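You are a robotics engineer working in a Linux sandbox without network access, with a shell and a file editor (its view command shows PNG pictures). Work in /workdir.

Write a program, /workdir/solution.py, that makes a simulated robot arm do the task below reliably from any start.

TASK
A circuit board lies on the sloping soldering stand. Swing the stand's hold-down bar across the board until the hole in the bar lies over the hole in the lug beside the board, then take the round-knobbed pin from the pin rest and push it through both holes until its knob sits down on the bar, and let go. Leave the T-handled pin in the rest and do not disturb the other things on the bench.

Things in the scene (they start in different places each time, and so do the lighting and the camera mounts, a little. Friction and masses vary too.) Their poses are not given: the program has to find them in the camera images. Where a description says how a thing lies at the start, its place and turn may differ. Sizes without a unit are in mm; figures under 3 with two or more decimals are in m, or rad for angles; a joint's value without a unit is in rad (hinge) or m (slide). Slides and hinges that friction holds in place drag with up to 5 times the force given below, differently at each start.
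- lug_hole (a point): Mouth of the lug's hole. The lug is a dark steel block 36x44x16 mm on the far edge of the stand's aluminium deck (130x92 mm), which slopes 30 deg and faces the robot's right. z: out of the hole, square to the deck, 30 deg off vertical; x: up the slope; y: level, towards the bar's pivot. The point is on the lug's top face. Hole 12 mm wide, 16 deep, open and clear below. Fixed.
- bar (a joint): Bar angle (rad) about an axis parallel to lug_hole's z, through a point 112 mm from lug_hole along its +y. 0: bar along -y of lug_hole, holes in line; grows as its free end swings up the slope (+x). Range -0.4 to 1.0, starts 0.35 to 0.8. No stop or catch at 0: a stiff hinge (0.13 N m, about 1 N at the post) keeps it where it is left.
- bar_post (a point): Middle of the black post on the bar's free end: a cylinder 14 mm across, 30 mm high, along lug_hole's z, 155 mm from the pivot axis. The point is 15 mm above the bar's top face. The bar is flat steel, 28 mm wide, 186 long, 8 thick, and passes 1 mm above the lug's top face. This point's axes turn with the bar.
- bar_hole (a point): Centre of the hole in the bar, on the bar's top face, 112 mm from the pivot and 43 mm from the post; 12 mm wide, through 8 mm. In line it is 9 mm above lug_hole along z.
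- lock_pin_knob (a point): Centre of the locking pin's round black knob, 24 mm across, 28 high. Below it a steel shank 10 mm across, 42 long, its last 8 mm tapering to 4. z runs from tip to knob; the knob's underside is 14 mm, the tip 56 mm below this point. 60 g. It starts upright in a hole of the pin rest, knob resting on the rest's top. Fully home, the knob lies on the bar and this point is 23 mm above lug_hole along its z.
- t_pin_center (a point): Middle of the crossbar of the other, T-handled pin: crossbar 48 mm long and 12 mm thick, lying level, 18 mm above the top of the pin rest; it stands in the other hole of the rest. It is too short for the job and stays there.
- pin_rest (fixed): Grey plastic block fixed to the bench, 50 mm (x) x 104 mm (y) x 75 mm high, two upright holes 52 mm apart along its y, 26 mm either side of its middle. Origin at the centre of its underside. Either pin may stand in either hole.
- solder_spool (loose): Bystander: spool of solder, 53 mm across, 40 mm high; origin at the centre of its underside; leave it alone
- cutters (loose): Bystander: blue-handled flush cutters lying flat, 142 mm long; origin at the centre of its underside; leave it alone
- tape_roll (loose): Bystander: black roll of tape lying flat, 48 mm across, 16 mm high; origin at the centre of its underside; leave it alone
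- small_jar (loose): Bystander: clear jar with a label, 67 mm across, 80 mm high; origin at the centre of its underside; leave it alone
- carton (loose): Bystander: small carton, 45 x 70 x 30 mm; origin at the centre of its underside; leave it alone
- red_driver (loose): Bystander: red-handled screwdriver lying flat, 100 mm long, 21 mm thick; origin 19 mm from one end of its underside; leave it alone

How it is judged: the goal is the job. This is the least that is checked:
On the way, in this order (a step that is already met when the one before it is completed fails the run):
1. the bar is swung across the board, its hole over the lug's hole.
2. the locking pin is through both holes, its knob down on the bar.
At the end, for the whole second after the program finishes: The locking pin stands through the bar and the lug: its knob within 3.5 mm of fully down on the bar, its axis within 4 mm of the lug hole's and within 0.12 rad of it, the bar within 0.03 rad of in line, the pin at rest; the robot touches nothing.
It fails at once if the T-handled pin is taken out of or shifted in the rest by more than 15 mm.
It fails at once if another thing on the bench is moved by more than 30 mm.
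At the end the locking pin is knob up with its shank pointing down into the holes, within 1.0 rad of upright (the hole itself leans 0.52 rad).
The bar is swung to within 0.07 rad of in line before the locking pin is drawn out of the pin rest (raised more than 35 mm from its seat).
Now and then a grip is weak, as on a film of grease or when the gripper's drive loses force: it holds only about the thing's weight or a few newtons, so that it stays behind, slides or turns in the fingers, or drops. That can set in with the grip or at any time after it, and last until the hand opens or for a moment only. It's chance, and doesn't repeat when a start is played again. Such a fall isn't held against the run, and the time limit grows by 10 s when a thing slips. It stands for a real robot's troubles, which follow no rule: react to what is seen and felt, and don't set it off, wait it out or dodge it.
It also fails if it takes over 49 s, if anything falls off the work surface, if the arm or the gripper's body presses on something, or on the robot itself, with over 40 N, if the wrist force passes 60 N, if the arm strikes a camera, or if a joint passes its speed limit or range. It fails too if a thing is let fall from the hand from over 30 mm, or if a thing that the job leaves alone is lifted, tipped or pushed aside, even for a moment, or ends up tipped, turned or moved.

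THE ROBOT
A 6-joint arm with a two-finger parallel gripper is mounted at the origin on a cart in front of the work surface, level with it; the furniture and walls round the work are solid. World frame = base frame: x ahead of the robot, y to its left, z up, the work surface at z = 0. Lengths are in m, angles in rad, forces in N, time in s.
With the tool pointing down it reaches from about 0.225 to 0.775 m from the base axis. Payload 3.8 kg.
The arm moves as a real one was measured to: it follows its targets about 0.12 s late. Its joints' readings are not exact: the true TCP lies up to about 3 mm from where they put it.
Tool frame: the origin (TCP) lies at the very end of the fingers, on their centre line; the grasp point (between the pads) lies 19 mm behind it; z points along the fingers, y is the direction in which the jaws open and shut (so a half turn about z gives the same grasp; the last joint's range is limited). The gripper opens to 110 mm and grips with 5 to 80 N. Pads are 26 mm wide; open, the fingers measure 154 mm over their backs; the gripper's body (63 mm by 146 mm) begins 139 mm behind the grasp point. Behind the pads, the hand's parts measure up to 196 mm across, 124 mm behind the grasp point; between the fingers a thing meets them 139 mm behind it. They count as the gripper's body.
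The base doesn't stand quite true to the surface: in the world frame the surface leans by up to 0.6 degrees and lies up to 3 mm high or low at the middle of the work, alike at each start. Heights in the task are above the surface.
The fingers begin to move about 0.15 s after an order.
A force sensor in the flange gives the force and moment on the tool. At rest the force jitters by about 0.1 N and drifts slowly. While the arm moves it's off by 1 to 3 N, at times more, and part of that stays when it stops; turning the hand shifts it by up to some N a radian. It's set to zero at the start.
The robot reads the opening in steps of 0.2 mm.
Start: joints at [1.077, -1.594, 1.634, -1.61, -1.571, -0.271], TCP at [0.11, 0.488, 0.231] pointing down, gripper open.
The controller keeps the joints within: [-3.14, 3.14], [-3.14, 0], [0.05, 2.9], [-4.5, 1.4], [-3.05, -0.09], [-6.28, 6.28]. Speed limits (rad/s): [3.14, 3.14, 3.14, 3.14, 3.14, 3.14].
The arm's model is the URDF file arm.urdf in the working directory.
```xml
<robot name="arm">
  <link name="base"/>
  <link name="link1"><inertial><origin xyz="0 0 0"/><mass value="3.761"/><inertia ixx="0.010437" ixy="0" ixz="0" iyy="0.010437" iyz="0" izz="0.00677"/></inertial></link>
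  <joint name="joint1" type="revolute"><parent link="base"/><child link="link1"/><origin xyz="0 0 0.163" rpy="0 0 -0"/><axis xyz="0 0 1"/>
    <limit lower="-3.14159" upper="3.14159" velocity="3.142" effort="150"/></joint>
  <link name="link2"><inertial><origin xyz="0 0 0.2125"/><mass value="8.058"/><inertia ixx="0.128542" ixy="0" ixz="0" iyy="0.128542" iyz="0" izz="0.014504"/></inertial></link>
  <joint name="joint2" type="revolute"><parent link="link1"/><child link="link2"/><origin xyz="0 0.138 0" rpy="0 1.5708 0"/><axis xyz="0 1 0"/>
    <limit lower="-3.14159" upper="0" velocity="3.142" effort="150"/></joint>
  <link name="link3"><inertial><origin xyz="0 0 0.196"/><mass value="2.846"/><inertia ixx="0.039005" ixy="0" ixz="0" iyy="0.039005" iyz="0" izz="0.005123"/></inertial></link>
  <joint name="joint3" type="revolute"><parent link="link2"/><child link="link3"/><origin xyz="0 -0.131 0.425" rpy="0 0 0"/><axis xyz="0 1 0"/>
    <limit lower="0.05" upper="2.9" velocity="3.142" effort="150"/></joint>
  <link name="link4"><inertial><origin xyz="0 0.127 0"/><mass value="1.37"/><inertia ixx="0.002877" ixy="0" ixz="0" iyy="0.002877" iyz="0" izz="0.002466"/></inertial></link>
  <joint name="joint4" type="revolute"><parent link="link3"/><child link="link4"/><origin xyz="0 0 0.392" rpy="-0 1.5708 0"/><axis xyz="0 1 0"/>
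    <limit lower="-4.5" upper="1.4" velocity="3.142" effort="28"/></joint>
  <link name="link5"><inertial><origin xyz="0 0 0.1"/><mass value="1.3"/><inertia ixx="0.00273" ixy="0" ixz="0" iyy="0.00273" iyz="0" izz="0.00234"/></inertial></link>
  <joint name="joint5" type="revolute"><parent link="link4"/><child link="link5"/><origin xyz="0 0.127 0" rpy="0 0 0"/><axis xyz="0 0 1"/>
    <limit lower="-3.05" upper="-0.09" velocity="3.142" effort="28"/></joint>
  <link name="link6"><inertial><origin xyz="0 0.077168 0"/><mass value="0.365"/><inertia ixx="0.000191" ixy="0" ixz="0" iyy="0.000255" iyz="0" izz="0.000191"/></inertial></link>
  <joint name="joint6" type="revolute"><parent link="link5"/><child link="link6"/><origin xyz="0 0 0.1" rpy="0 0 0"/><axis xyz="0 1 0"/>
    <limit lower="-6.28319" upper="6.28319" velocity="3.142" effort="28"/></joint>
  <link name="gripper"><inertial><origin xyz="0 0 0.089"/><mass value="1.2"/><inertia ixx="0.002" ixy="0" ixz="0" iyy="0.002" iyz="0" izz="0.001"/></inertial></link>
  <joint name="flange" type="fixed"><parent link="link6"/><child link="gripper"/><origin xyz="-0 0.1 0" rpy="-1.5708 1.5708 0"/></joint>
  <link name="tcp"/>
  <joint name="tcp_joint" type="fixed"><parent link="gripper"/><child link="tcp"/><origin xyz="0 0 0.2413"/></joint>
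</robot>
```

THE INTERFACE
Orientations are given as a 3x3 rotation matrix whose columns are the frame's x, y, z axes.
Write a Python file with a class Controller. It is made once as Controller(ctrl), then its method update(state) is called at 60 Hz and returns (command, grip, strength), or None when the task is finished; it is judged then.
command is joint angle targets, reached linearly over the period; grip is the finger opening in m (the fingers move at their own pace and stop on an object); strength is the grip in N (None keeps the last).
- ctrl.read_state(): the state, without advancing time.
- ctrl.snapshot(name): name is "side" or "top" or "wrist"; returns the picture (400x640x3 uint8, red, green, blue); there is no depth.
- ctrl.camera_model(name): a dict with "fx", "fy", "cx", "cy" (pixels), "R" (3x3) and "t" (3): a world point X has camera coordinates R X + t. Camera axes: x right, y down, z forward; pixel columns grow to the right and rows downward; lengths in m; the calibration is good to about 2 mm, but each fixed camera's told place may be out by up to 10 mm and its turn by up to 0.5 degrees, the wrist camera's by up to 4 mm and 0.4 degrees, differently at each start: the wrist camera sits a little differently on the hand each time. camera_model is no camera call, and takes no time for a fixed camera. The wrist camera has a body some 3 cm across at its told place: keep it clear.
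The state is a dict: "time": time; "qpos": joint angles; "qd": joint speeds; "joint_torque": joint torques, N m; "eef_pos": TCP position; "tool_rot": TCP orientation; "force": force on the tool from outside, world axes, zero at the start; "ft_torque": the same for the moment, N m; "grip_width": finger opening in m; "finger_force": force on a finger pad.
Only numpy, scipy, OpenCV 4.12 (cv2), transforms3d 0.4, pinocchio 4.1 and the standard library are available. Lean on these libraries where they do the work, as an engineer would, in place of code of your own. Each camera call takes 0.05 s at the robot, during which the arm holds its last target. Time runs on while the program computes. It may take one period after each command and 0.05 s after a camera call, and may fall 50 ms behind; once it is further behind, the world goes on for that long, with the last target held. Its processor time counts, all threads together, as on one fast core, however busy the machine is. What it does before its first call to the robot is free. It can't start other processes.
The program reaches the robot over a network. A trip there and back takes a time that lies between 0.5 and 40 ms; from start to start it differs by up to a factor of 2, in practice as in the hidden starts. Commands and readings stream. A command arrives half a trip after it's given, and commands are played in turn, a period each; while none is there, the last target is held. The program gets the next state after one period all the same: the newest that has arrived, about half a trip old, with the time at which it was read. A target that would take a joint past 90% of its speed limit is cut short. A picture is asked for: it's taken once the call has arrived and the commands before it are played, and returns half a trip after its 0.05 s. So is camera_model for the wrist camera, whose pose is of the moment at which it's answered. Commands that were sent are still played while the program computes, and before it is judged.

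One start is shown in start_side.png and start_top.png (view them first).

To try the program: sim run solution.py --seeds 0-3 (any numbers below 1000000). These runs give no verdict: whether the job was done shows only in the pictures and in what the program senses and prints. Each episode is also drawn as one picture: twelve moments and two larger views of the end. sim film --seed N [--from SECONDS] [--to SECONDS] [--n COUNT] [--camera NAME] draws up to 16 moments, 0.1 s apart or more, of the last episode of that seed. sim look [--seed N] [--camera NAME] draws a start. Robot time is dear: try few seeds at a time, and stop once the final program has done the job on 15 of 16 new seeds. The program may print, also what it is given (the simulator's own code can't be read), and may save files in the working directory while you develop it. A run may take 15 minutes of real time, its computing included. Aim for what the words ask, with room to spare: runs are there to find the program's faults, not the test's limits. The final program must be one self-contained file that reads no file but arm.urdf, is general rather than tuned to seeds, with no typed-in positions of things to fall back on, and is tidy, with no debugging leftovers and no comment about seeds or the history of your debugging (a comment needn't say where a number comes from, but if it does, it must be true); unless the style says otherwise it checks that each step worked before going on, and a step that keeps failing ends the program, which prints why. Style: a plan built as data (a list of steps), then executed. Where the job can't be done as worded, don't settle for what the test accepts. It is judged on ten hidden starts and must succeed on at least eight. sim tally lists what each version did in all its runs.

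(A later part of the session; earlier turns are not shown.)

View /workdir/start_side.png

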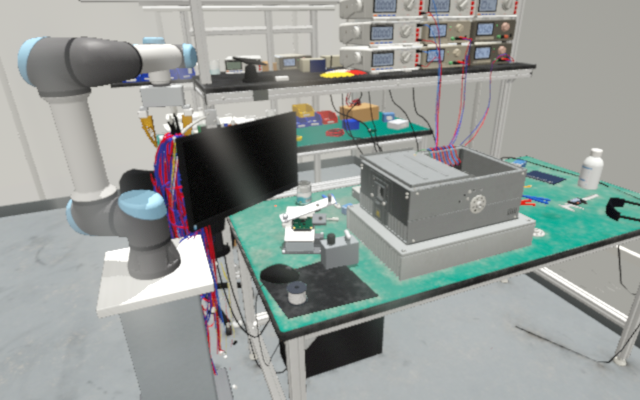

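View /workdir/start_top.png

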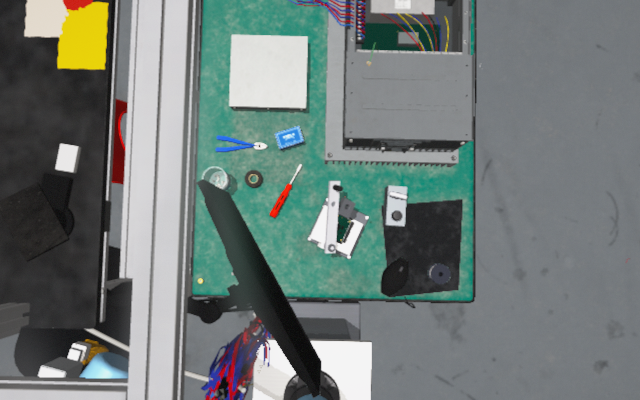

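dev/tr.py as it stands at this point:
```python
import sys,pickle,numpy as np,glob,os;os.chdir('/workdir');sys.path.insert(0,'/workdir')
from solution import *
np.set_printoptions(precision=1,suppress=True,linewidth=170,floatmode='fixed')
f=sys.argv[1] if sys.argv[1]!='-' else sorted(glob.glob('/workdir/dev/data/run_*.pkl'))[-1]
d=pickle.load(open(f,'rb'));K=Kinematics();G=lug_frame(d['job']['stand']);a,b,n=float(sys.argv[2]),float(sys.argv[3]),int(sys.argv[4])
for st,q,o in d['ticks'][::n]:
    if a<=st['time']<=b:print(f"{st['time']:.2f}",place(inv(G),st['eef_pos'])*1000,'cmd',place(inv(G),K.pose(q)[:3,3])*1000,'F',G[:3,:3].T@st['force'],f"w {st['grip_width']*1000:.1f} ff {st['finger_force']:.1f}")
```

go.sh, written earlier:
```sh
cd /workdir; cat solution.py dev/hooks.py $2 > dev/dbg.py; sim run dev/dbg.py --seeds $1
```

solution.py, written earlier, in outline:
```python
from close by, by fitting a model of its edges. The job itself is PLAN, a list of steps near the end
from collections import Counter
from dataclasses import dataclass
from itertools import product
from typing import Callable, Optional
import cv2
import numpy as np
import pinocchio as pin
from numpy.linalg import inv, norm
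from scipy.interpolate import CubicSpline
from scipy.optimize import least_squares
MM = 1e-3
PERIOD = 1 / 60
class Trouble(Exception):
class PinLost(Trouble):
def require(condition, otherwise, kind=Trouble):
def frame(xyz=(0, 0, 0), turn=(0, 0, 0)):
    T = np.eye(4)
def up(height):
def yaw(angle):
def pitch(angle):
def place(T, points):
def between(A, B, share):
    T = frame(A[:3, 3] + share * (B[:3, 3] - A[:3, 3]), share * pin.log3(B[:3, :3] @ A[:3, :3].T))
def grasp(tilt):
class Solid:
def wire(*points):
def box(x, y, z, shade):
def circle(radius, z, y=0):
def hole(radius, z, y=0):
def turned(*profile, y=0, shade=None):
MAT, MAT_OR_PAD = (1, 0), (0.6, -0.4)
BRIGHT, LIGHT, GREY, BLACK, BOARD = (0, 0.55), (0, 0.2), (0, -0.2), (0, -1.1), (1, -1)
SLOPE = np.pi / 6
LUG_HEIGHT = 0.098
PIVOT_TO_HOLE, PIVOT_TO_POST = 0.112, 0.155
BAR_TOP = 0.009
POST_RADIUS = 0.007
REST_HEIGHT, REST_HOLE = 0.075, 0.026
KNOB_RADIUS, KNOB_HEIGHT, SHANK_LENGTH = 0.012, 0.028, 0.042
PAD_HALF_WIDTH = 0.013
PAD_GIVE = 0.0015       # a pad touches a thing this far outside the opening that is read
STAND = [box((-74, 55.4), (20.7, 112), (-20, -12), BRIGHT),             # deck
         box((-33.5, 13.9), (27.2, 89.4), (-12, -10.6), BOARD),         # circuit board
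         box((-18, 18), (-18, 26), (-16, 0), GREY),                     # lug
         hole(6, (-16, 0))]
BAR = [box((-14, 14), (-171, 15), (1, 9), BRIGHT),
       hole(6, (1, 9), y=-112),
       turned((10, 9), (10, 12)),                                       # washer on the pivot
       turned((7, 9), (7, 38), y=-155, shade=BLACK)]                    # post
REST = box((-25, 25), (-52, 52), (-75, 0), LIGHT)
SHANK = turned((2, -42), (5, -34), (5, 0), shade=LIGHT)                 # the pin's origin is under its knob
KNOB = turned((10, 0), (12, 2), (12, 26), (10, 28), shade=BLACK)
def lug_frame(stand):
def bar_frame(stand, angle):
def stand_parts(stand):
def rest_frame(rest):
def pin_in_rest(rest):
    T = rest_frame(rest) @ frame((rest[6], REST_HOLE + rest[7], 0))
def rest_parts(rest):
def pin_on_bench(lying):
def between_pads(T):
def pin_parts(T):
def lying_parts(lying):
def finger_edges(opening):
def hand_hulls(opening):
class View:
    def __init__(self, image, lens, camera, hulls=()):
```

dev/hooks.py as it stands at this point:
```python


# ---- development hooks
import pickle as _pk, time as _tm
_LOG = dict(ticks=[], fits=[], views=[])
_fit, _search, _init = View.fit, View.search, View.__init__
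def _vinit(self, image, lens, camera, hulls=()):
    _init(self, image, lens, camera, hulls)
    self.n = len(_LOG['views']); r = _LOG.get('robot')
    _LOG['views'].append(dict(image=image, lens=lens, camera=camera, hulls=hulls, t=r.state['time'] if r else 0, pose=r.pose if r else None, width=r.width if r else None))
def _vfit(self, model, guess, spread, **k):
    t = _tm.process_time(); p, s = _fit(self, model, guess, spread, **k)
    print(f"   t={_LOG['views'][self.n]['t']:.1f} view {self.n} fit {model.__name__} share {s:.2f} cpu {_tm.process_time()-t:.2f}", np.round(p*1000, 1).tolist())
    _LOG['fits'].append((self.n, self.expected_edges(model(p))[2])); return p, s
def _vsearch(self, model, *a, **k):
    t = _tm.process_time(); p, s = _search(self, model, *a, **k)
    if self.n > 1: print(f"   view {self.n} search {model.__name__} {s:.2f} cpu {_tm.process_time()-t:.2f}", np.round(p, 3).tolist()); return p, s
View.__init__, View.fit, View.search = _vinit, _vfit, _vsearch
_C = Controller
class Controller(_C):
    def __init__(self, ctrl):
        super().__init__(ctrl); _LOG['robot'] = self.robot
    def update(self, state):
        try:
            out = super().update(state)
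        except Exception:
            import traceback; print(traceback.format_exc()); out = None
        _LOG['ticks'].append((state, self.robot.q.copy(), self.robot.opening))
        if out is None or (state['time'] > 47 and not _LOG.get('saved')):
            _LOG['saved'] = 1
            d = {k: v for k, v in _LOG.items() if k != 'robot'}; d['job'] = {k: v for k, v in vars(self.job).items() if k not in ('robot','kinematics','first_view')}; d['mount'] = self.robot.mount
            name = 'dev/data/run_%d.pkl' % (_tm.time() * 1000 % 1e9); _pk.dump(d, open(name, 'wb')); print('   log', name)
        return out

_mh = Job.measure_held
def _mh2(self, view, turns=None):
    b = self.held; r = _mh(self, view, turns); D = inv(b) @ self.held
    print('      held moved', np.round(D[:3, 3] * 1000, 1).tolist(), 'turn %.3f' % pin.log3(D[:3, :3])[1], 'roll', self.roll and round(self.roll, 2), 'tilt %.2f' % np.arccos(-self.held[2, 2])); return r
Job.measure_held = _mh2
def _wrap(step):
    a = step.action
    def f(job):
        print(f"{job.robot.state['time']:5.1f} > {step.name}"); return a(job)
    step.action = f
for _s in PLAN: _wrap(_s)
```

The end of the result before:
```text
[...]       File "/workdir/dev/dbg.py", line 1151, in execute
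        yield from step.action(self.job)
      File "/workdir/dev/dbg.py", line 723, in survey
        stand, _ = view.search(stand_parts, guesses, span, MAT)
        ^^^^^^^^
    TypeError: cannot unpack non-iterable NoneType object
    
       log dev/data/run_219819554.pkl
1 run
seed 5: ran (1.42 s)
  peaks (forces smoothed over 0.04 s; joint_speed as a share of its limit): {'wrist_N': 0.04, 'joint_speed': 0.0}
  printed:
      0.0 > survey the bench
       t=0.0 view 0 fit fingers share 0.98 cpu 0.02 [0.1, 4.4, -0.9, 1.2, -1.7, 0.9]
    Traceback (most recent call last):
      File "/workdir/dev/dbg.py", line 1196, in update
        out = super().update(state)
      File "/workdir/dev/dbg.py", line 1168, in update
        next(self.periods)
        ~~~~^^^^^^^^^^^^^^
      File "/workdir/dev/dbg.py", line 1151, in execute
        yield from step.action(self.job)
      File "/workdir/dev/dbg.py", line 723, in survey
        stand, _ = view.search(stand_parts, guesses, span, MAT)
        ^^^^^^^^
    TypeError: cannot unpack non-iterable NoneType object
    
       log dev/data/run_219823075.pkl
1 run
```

```bash
cd /workdir; python3 - <<'E'
s=open('dev/hooks.py').read()
s=s.replace("np.round(p, 3).tolist()); return p, s","np.round(p, 3).tolist())\n    return p, s")
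open('dev/hooks.py','w').write(s)
E
wc -l solution.py; bash dev/go.sh 0,21,34 | grep -v '>' ; bash dev/go.sh 5 dev/drop.py
```

```text
1171 solution.py
seed 0: ran (25.91 s, 0.41 s of it while the program computed)
  peaks (forces smoothed over 0.04 s; joint_speed as a share of its limit): {'wrist_N': 10.59, 'joint_speed': 0.65}
  printed:
       t=0.0 view 0 fit fingers share 0.98 cpu 0.02 [-0.5, -0.5, -0.7, 4.1, 2.5, 6.1]
       t=0.0 view 1 fit stand_parts share 0.96 cpu 0.04 [553.4, -90.0, 98.6, -713.6, -0.5, 1.3, 711.8]
       view 2 search stand_parts 0.71 cpu 0.31 [0.552, -0.091, 0.099, -0.674, -0.001, 0.001, 0.712]
       t=5.4 view 2 fit stand_parts share 0.95 cpu 0.04 [550.6, -93.0, 102.0, -699.3, -7.5, -17.8, 717.4]
       t=9.4 view 3 fit stand_parts share 0.95 cpu 0.03 [548.7, -92.2, 101.6, -702.5, -17.6, -17.3, -0.6]
       t=10.6 view 4 fit stand_parts share 0.98 cpu 0.04 [548.8, -92.3, 101.6, -703.4, -16.0, -17.9, 0.7]
       view 5 search rest_parts 0.68 cpu 0.11 [0.545, -0.21, 0.075, -1.571, 0.0, 0.0, 0.0, 0.0]
       t=11.8 view 5 fit rest_parts share 0.88 cpu 0.03 [541.1, -210.1, 81.4, -1536.4, -0.6, -13.6, -0.0, 0.1]
       t=13.8 view 6 fit knob share 1.00 cpu 0.01 [-0.3, 0.2]
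       t=14.7 view 7 fit knob share 1.00 cpu 0.01 [-0.1, -0.0, 0.3, 0.7]
          held moved [-0.2, -0.0, 0.3] turn 0.001 roll -0.6 tilt 0.35
       t=17.4 view 8 fit knob share 1.00 cpu 0.01 [-0.1, 0.0, 0.1, 0.3]
       t=17.4 view 8 fit whole_pin share 0.93 cpu 0.01 [-0.1, -0.0, 0.1, -2.2]
          held moved [-0.1, -0.0, 0.1] turn -0.002 roll -0.6 tilt 0.35
       t=18.3 view 9 fit knob share 0.92 cpu 0.00 [-0.2, -0.1, 0.3, 0.8]
          held moved [-0.2, -0.1, 0.3] turn 0.001 roll -0.6 tilt 0.35
       t=18.3 view 9 fit stand_parts share 0.92 cpu 0.03 [548.8, -90.6, 102.0, -694.0, 0.8, -7.2, 0.6]
       t=20.9 view 10 fit knob share 1.00 cpu 0.00 [-0.0, 0.0, 0.0, -0.1]
          held moved [-0.0, 0.0, 0.0] turn -0.000 roll -0.6 tilt 0.35
       t=24.5 view 11 fit stand_parts share 0.89 cpu 0.02 [548.9, -90.7, 101.9, -694.0, 1.5, -8.4, 2.0]
       t=24.5 view 11 fit knob share 1.00 cpu 0.01 [-0.0, -0.3, -1.4, -1.7]
     24.5 s  done: knob -1.4 mm above its seat, bar 0.002 rad out of line
       log dev/data/run_219870425.pkl
seed 21: ran (28.61 s, 0.23 s of it while the program computed)
  peaks (forces smoothed over 0.04 s; joint_speed as a share of its limit): {'wrist_N': 12.0, 'joint_speed': 0.65}
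  printed:
       t=0.0 view 0 fit fingers share 0.99 cpu 0.02 [1.1, 2.4, 0.5, 1.6, -3.3, 3.3]
       t=0.0 view 1 fit stand_parts share 0.94 cpu 0.04 [520.7, 21.6, 99.2, -664.1, -0.3, 1.2, 629.8]
       view 2 search stand_parts 0.66 cpu 0.20 [0.516, 0.013, 0.099, -0.624, -0.0, 0.001, 0.63]
       t=5.6 view 2 fit stand_parts share 0.96 cpu 0.03 [514.3, 10.9, 101.3, -662.3, -10.9, -26.5, 632.3]
       t=9.4 view 3 fit stand_parts share 0.92 cpu 0.03 [512.7, 11.0, 100.6, -662.4, -12.1, -21.9, 8.0]
      9.4 s  swing the bar: the bar is 0.008 rad out of line
       t=10.1 view 4 fit stand_parts share 0.93 cpu 0.02 [512.6, 11.1, 100.5, -663.5, -13.5, -22.4, -6.8]
     10.1 s  swing the bar: the bar is -0.007 rad out of line
       t=11.3 view 5 fit stand_parts share 0.93 cpu 0.03 [512.9, 11.1, 100.5, -663.9, -8.7, -26.5, -0.7]
       t=12.6 view 6 fit stand_parts share 0.97 cpu 0.03 [512.7, 11.0, 100.9, -665.3, -11.7, -26.0, -0.6]
       view 7 search rest_parts 0.89 cpu 0.06 [0.548, -0.219, 0.075, -1.341, 0.0, 0.0, 0.0, 0.0]
       t=13.9 view 7 fit rest_parts share 0.97 cpu 0.03 [546.4, -218.7, 79.8, -1374.5, -3.6, -7.4, -0.2, -0.6]
       t=15.9 view 8 fit knob share 1.00 cpu 0.01 [0.2, 0.2]
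       t=16.8 view 9 fit knob share 1.00 cpu 0.00 [0.2, 0.0, -0.5, -2.6]
          held moved [0.3, 0.0, -0.5] turn -0.003 roll -0.9 tilt 0.15
       t=19.4 view 10 fit knob share 1.00 cpu 0.00 [0.3, -0.1, -0.4, -2.8]
       t=19.4 view 10 fit whole_pin share 1.00 cpu 0.01 [0.5, -0.1, -0.8, 0.3]
          held moved [0.4, -0.1, -0.8] turn 0.000 roll -0.9 tilt 0.15
       t=20.4 view 11 fit knob share 1.00 cpu 0.00 [0.2, -0.1, -0.2, -1.7]
          held moved [0.2, -0.1, -0.2] turn -0.002 roll -0.9 tilt 0.15
       t=20.4 view 11 fit stand_parts share 0.97 cpu 0.03 [513.0, 11.3, 102.3, -661.2, -4.3, -22.5, 4.3]
       t=23.0 view 12 fit knob share 1.00 cpu 0.00 [0.1, 0.0, -0.2, -1.2]
          held moved [0.1, 0.0, -0.2] turn -0.001 roll -0.9 tilt 0.14
       t=27.2 view 13 fit stand_parts share 0.90 cpu 0.02 [513.1, 11.2, 102.1, -661.0, -4.2, -21.8, 2.0]
       t=27.2 view 13 fit knob share 1.00 cpu 0.00 [0.1, -0.5, -3.2, -0.4]
     27.2 s  done: knob -3.2 mm above its seat, bar 0.002 rad out of line
       log dev/data/run_219876562.pkl
seed 34: ran (25.48 s, 0.45 s of it while the program computed)
  peaks (forces smoothed over 0.04 s; joint_speed as a share of its limit): {'wrist_N': 11.8, 'joint_speed': 0.65}
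  printed:
       t=0.0 view 0 fit fingers share 1.00 cpu 0.02 [2.7, -0.8, -0.9, 2.5, -2.5, 3.6]
       t=0.0 view 1 fit stand_parts share 0.96 cpu 0.04 [546.2, -55.9, 98.8, -349.5, -1.9, 0.8, 560.8]
       view 2 search stand_parts 0.70 cpu 0.28 [0.554, -0.047, 0.099, -0.349, -0.002, 0.001, 0.561]
       t=5.5 view 2 fit stand_parts share 0.92 cpu 0.04 [553.0, -48.3, 101.1, -350.7, -9.6, -22.4, 567.3]
       t=9.3 view 3 fit stand_parts share 0.94 cpu 0.05 [551.1, -48.3, 101.2, -355.0, -12.5, -27.8, 0.6]
       t=10.5 view 4 fit stand_parts share 0.95 cpu 0.05 [551.4, -48.4, 101.4, -354.7, -9.7, -26.8, 1.2]
       view 5 search rest_parts 0.74 cpu 0.10 [0.536, -0.195, 0.075, -1.571, 0.0, 0.0, 0.0, 0.0]
       t=11.7 view 5 fit rest_parts share 0.98 cpu 0.03 [534.3, -195.9, 81.4, -1548.2, 1.9, -7.4, -0.1, -0.3]
       t=13.7 view 6 fit knob share 1.00 cpu 0.01 [0.0, 0.2]
       t=14.5 view 7 fit knob share 1.00 cpu 0.01 [-0.0, 0.0, 0.1, -0.2]
          held moved [-0.0, 0.0, 0.1] turn -0.000 roll -0.6 tilt 0.35
       t=16.9 view 8 fit knob share 1.00 cpu 0.01 [-0.0, -0.0, 0.1, -0.2]
       t=16.9 view 8 fit whole_pin share 1.00 cpu 0.01 [-0.1, -0.1, 0.2, -10.2]
          held moved [0.1, -0.1, 0.2] turn -0.010 roll -0.6 tilt 0.34
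       t=17.9 view 9 fit knob share 1.00 cpu 0.00 [-0.1, 0.1, 0.0, 0.3]
          held moved [-0.1, 0.1, 0.0] turn 0.000 roll -0.6 tilt 0.34
       t=17.9 view 9 fit stand_parts share 0.93 cpu 0.03 [551.3, -47.2, 101.9, -347.7, 2.7, -16.4, 4.7]
       t=20.4 view 10 fit knob share 1.00 cpu 0.01 [-0.0, -0.1, 0.1, -0.2]
          held moved [-0.0, -0.1, 0.1] turn -0.000 roll -0.6 tilt 0.34
       t=24.1 view 11 fit stand_parts share 0.90 cpu 0.04 [551.4, -47.3, 101.7, -348.1, 1.3, -16.8, 3.8]
       t=24.1 view 11 fit knob share 1.00 cpu 0.01 [0.1, -0.2, -1.8, -1.9]
     24.1 s  done: knob -1.8 mm above its seat, bar 0.004 rad out of line
       log dev/data/run_219872658.pkl
seed 0 drawn, picture: /workdir/pics/film_17_0.png
seed 21 drawn, picture: /workdir/pics/film_17_21.png
seed 34 drawn, picture: /workdir/pics/film_17_34.png
3 run
seed 5: ran (36.84 s, 1.15 s of it while the program computed)
  peaks (forces smoothed over 0.04 s; joint_speed as a share of its limit): {'wrist_N': 3.39, 'joint_speed': 0.65}
  printed:
      0.0 > survey the bench
       t=0.0 view 0 fit fingers share 0.98 cpu 0.02 [0.1, 4.4, -0.9, 1.2, -1.7, 0.9]
       t=0.0 view 1 fit stand_parts share 0.97 cpu 0.06 [656.0, 98.0, 98.1, -561.3, -0.8, 0.5, 367.4]
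      0.5 > cross over the monitor
      4.3 > find the stand
       view 2 search stand_parts 0.73 cpu 0.26 [0.659, 0.099, 0.098, -0.561, -0.001, 0.0, 0.367]
       t=6.2 view 2 fit stand_parts share 0.91 cpu 0.04 [658.1, 99.3, 100.7, -551.7, -13.5, -16.0, 373.2]
      6.2 > straddle the post
      7.8 > swing the bar
       t=9.5 view 3 fit stand_parts share 0.94 cpu 0.04 [657.5, 99.5, 100.3, -552.4, -10.6, -13.3, -2.7]
      9.5 > leave the post
       t=10.7 view 4 fit stand_parts share 0.96 cpu 0.04 [657.3, 99.2, 100.9, -555.4, -12.6, -19.6, -2.6]
     10.7 > find the pin
       view 5 search rest_parts 0.76 cpu 0.05 [0.515, -0.219, 0.075, 1.421, 0.0, 0.0, 0.0, 0.0]
       t=12.8 view 5 fit rest_parts share 1.00 cpu 0.02 [512.5, -219.1, 81.2, 1402.7, -6.0, -8.5, 0.0, 0.4]
     12.8 > grip the pin
       t=14.7 view 6 fit knob share 1.00 cpu 0.01 [-0.1, 0.1]
     14.7 > draw the pin
     15.6 s  draw the pin: the knob is not between the fingers
     15.6 > put the pin back
     16.9 > find the pin
       view 7 search rest_parts 0.75 cpu 0.04 [0.513, -0.219, 0.081, 1.403, -0.006, -0.009, 0.0, 0.0]
       t=17.2 view 7 fit rest_parts share 1.00 cpu 0.02 [512.7, -219.2, 81.0, 1399.7, -7.1, -11.1, 1.3, 0.2]
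     17.2 > grip the pin
       t=19.2 view 8 fit knob share 1.00 cpu 0.01 [-0.1, 0.2]
     19.2 > draw the pin
       t=20.1 view 9 fit knob share 1.00 cpu 0.01 [0.3, -0.1, -0.4, -2.4]
          held moved [0.3, -0.1, -0.4] turn -0.002 roll 0.0 tilt 0.25
     20.1 > lift the pin
     21.0 > carry the pin
       injected drop 22.025 [ 0.57337048 -0.08778477  0.17595943]
     23.0 s  carry the pin: the knob is not between the fingers
     23.0 > spot the fallen pin
     25.2 > inspect the fallen pin
       view 12 search lying_parts 0.78 cpu 0.09 [0.617, 0.003, 0.003, -2.16, 0.1]
       t=27.0 view 12 fit lying_parts share 0.68 cpu 0.02 [618.8, 3.5, 3.2, -1963.8, -61.4]
       view 12 search lying_parts 0.57 cpu 0.10 [0.615, 0.006, 0.003, -0.196, 0.1]
       t=27.0 view 12 fit lying_parts share 0.55 cpu 0.03 [615.5, 7.0, 1.6, -169.2, 140.2]
       view 12 search lying_parts 1.10 cpu 0.10 [0.617, 0.004, 0.003, 1.374, 0.1]
       t=27.0 view 12 fit lying_parts share 0.99 cpu 0.02 [617.6, 3.3, 3.9, 1292.5, 51.9]
       view 12 search lying_parts 0.86 cpu 0.10 [0.616, 0.004, 0.003, 1.571, 0.1]
       t=27.0 view 12 fit lying_parts share 0.66 cpu 0.04 [617.4, 4.0, 3.8, 1389.8, 131.4]
     27.0 > pick up the fallen pin
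     27.0 s  pick up the fallen pin: there is no room for the hand where the pin lies
     27.0 > spot the fallen pin
     29.4 > inspect the fallen pin
       view 14 search lying_parts 0.78 cpu 0.10 [0.617, 0.003, 0.003, -2.16, 0.1]
       t=31.1 view 14 fit lying_parts share 0.66 cpu 0.03 [619.1, 3.4, 2.2, -1968.5, -44.6]
       view 14 search lying_parts 0.57 cpu 0.09 [0.615, 0.006, 0.003, -0.196, 0.1]
       t=31.1 view 14 fit lying_parts share 0.52 cpu 0.02 [615.3, 6.9, 2.2, -164.1, 105.4]
       view 14 search lying_parts 1.10 cpu 0.11 [0.617, 0.004, 0.003, 1.374, 0.1]
       t=31.1 view 14 fit lying_parts share 0.99 cpu 0.02 [617.6, 3.3, 3.9, 1293.1, 53.8]
       view 14 search lying_parts 0.86 cpu 0.10 [0.616, 0.004, 0.003, 1.571, 0.1]
       t=31.1 view 14 fit lying_parts share 0.65 cpu 0.04 [617.4, 4.0, 3.9, 1395.9, 128.6]
     31.1 > pick up the fallen pin
     31.1 s  pick up the fallen pin: there is no room for the hand where the pin lies
     31.1 > spot the fallen pin
     33.5 > inspect the fallen pin
       view 16 search lying_parts 0.78 cpu 0.09 [0.617, 0.003, 0.003, -2.16, 0.1]
       t=35.2 view 16 fit lying_parts share 0.68 cpu 0.02 [618.8, 3.4, 2.5, -1967.3, -39.7]
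       view 16 search lying_parts 0.57 cpu 0.10 [0.615, 0.006, 0.003, -0.196, 0.1]
       t=35.2 view 16 fit lying_parts share 0.54 cpu 0.02 [615.0, 6.9, 2.7, -203.7, 158.6]
       view 16 search lying_parts 1.10 cpu 0.10 [0.617, 0.004, 0.003, 1.374, 0.1]
       t=35.2 view 16 fit lying_parts share 0.99 cpu 0.02 [617.7, 3.3, 3.7, 1292.2, 50.0]
       view 16 search lying_parts 0.86 cpu 0.10 [0.616, 0.004, 0.003, 1.571, 0.1]
       t=35.2 view 16 fit lying_parts share 0.97 cpu 0.03 [617.5, 3.8, 3.7, 1324.8, 133.1]
     35.2 > pick up the fallen pin
     35.2 s  pick up the fallen pin: there is no room for the hand where the pin lies
     35.2 s  giving up: 'pick up the fallen pin' has used up its tries
       log dev/data/run_219954042.pkl
seed 5 drawn, picture: /workdir/pics/film_18_5.png
1 run
```

```bash
cd /workdir; python3 -c "
import pickle,cv2,numpy as np
d=pickle.load(open('dev/data/run_219954042.pkl','rb'))
a=d['views'][11]['image'][:,:,::-1];b=d['views'][12]['image'][:,:,::-1]
cv2.imwrite('/tmp/a.png',np.hstack([cv2.resize(a[100:400,180:500],None,fx=2.6667,fy=2.6667)[:800],cv2.resize(b[:,100:540],None,fx=2,fy=2)]))"; python3 dev/tr.py dev/data/run_219954042.pkl 14.4 15.7 5
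```

View /tmp/a.png

View /workdir/pics/film_17_21.png

```text
14.45 [-315.2  -20.1  167.4] cmd [-315.2  -20.1  167.4] F [-5.2  0.9  2.1] w 37.0 ff 0.0
14.53 [-315.2  -20.1  167.4] cmd [-315.2  -20.1  167.4] F [-5.1  0.9  2.3] w 21.1 ff 20.0
14.62 [-315.2  -20.1  167.4] cmd [-315.2  -20.1  167.4] F [-5.1  0.7  2.3] w 21.1 ff 20.0
14.70 [-315.2  -20.1  167.4] cmd [-315.2  -20.1  167.4] F [-5.3  0.7  1.9] w 21.1 ff 20.0
14.85 [-315.2  -20.1  167.4] cmd [-314.7  -20.1  168.4] F [-5.1  0.7  1.9] w 22.2 ff 3.8
14.93 [-315.0  -20.0  167.8] cmd [-313.3  -20.2  170.8] F [-5.6  0.8  1.6] w 22.2 ff 3.7
15.02 [-314.1  -20.0  169.3] cmd [-311.3  -20.3  174.3] F [-4.7  1.0  1.6] w 22.2 ff 3.7
15.10 [-312.5  -20.1  172.1] cmd [-309.1  -20.4  178.0] F [-5.1  1.2  0.9] w 22.0 ff 3.7
15.18 [-310.5  -20.3  175.5] cmd [-307.1  -20.5  181.5] F [-5.3  1.5  1.8] w 21.3 ff 3.7
15.27 [-308.5  -20.4  179.1] cmd [-305.5  -20.6  184.2] F [-5.8  1.5  1.5] w 20.2 ff 3.7
15.35 [-306.7  -20.4  182.2] cmd [-304.8  -20.6  185.6] F [-3.3  2.5  3.1] w 11.2 ff 2.7
15.43 [-305.3  -20.7  184.5] cmd [-304.7  -20.6  185.6] F [-5.0  0.5  1.8] w 2.0 ff 0.0
15.52 [-304.9  -20.6  185.3] cmd [-304.7  -20.6  185.6] F [-5.7  1.1  1.7] w 0.4 ff 0.0
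15.60 [-304.8  -20.7  185.6] cmd [-304.7  -20.6  185.6] F [-5.2  0.8  1.2] w 0.4 ff 0.0
15.68 [-304.8  -20.6  185.6] cmd [-304.7  -20.6  185.6] F [-5.5  0.7  1.5] w 0.4 ff 0.0
```

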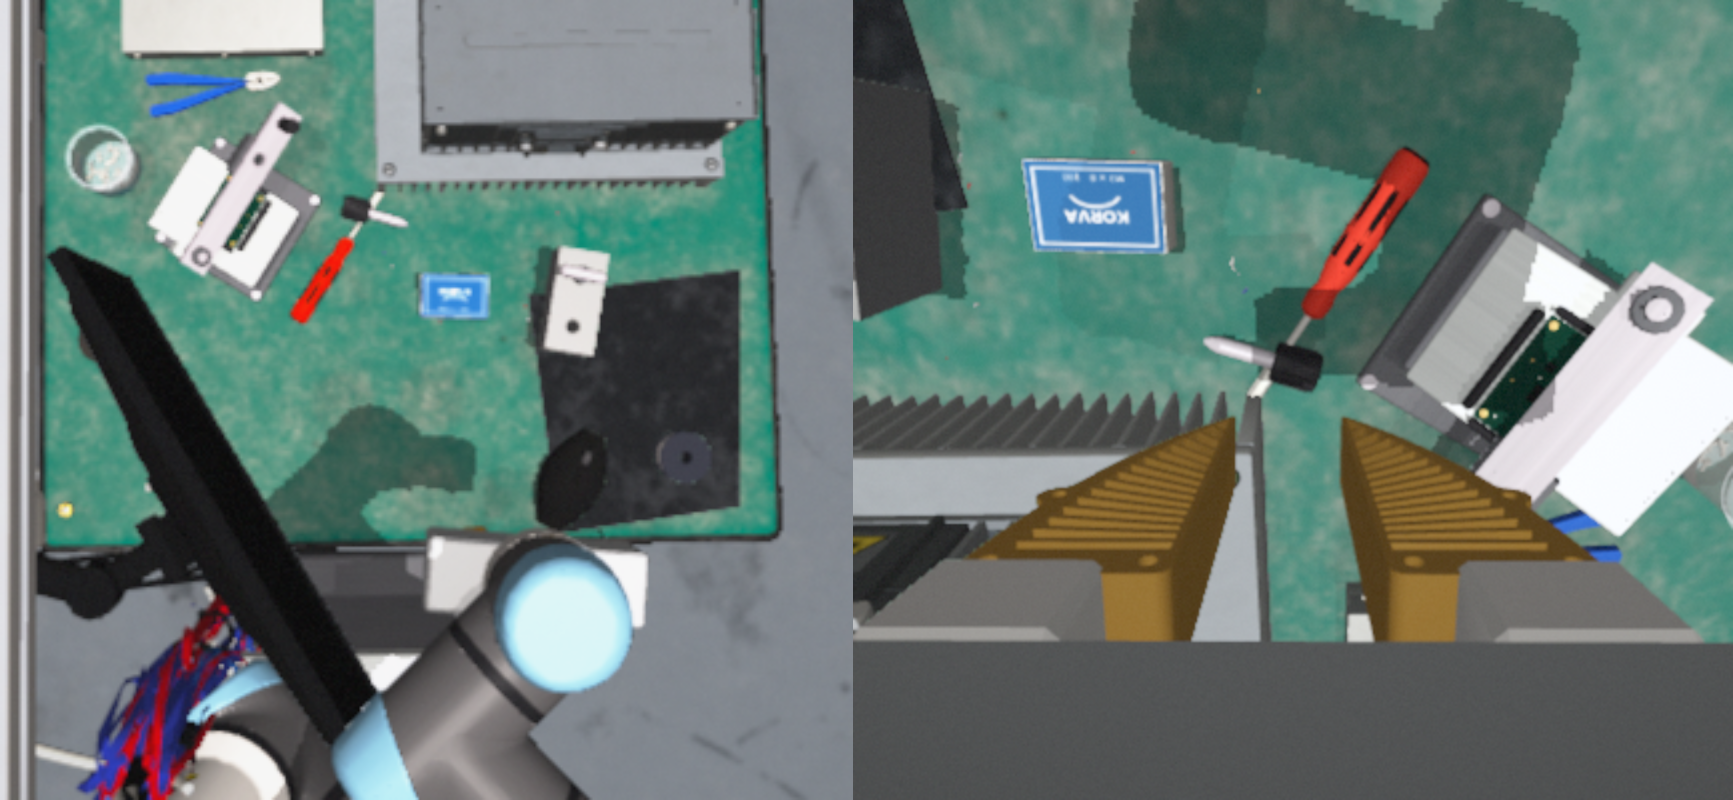

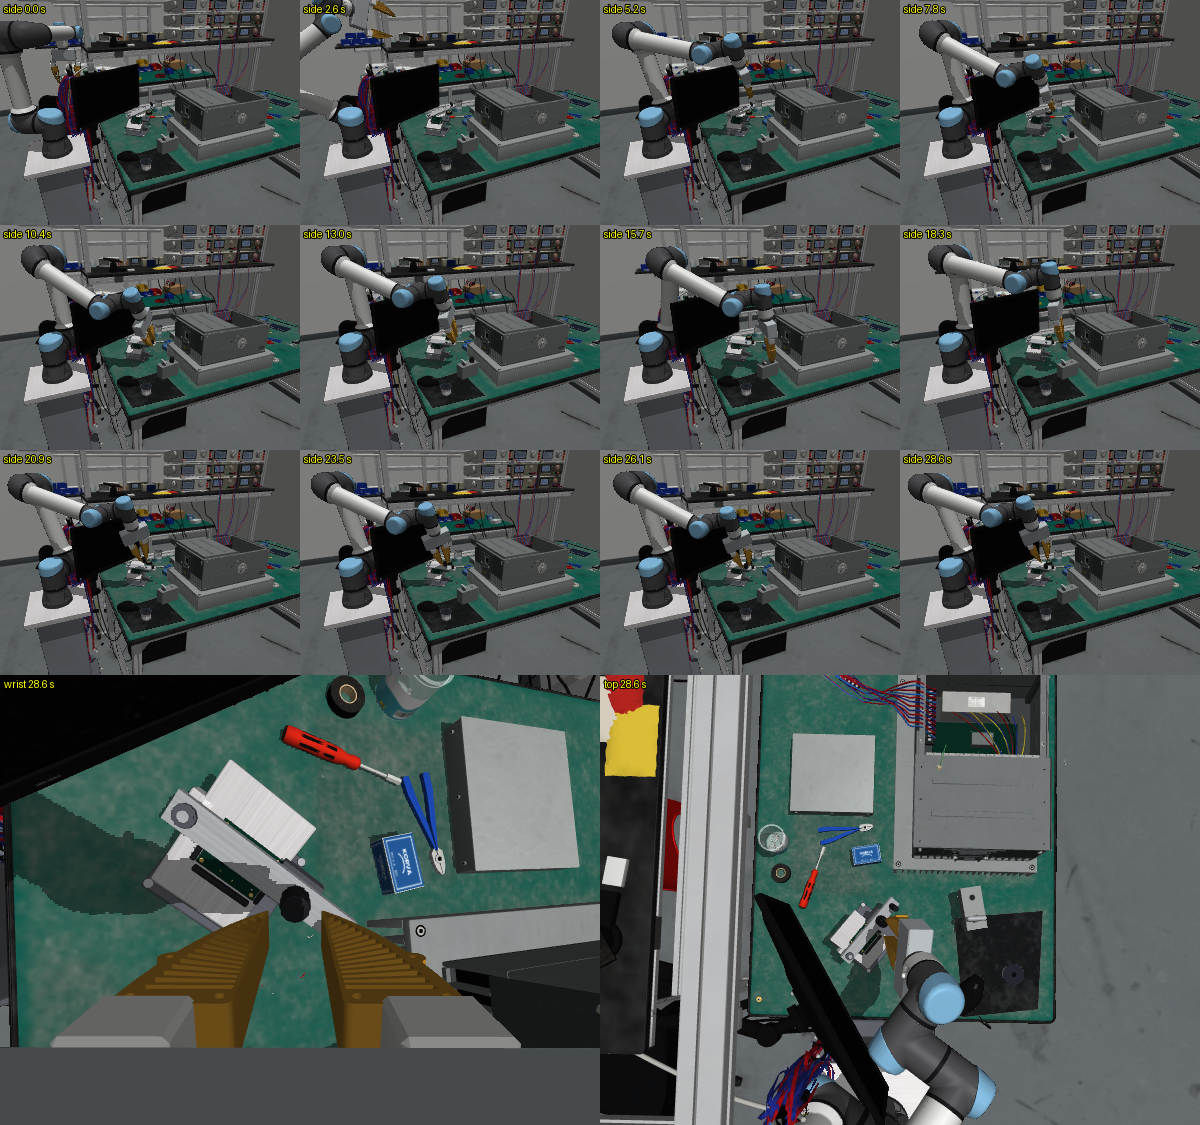

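```bash
cd /workdir; cat > dev/t2.py <<'E'
import sys,pickle,numpy as np,glob,os;os.chdir('/workdir');sys.path.insert(0,'/workdir')
from solution import *
np.set_printoptions(precision=2,suppress=True,linewidth=190)
for f,n in(('219870425',8),('219876562',10),('219872658',8),('219474910',8),('219516710',7),('219515733',7)):
    d=pickle.load(open(f'dev/data/run_{f}.pkl','rb'));J=d['job'];r=[]
    for k in(n,n+1):
        v=d['views'][k];V=View(v['image'],v['lens'],v['camera'],v['hulls']);V.cover(V.hidden,place(v['pose']@J['held'],np.vstack([KNOB.corners,SHANK.corners])))
        r.append(V.fit(stand_parts,J['stand']*(1,1,1,1,0,0,1)+(0,-.002,0,0,0,0,0),STAND_SPREAD))
    D=inv(lug_frame(r[1][0]))@lug_frame(r[0][0]);print(f,D[:3,3]*1000,pin.log3(D[:3,:3])*1000,round(r[0][1],2))
E
python3 dev/t2.py; python3 dev/tr.py dev/data/run_219876562.pkl 24 26 8
```

```text
219870425 [-0.4   0.39 -0.18] [-3.05 -1.38  0.26] 0.94
219876562 [-0.44  0.35 -0.51] [-3.64  0.08 -1.08] 0.94
219872658 [-0.56  0.39 -0.23] [-4.56  1.32 -0.55] 0.96
219474910 [0.09 0.55 0.49] [-1.47 -1.7   0.39] 0.99
219516710 [0.04 0.43 0.13] [-2.88 -0.94  0.4 ] 0.96
219515733 [0.19 0.36 0.88] [-3.45 -0.88 -0.62] 0.99
24.09 [ 0.7  0.8 23.8] cmd [ 0.9  0.8 21.5] F [-0.3 -0.1 -0.0] w 21.1 ff 20.0
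24.23 [ 0.7  0.9 21.7] cmd [ 0.9  0.8 20.7] F [-0.1 -0.1  0.1] w 21.1 ff 20.0
24.36 [ 0.7  0.9 20.8] cmd [ 0.9  0.8 19.9] F [-0.3 -0.1 -0.2] w 21.1 ff 20.0
24.49 [ 0.6  0.8 20.0] cmd [ 0.9  0.8 19.1] F [-0.2 -0.1 -0.2] w 21.1 ff 20.0
24.62 [ 0.7  0.8 19.1] cmd [ 0.9  0.8 18.3] F [ 0.0 -0.3 -0.2] w 21.1 ff 20.0
24.76 [ 0.6  0.8 18.3] cmd [ 0.9  0.8 17.5] F [-0.6 -0.2 -0.2] w 21.1 ff 20.0
24.89 [ 0.6  0.8 17.6] cmd [ 0.9  0.8 16.7] F [-0.2 -0.3 -0.1] w 21.1 ff 20.0
25.02 [ 0.6  0.8 16.7] cmd [ 0.9  0.8 15.9] F [ 0.2 -0.2 -0.0] w 21.1 ff 20.0
25.16 [ 0.6  0.8 16.0] cmd [ 0.9  0.8 15.1] F [-0.1 -0.3  0.2] w 21.1 ff 20.0
25.29 [ 0.6  0.8 15.2] cmd [ 0.9  0.8 14.3] F [-0.3 -0.3  0.2] w 21.1 ff 20.0
25.43 [ 0.6  0.7 14.4] cmd [ 0.9  0.8 13.5] F [-1.0  0.3  4.4] w 21.1 ff 20.0
25.56 [ 0.6  0.5 14.1] cmd [ 0.9  0.8 13.5] F [-1.9  1.7 10.7] w 21.1 ff 20.0
25.69 [ 0.6  0.4 14.1] cmd [ 0.9  0.8 13.5] F [-1.9  2.5 11.7] w 21.1 ff 20.0
25.82 [ 0.6  0.4 14.0] cmd [ 0.9  0.8 13.5] F [-1.8  2.5 11.8] w 21.1 ff 20.0
25.96 [ 0.8  0.5 13.9] cmd [ 0.9  0.8 13.5] F [1.8 0.5 0.2] w 27.7 ff 0.0
```

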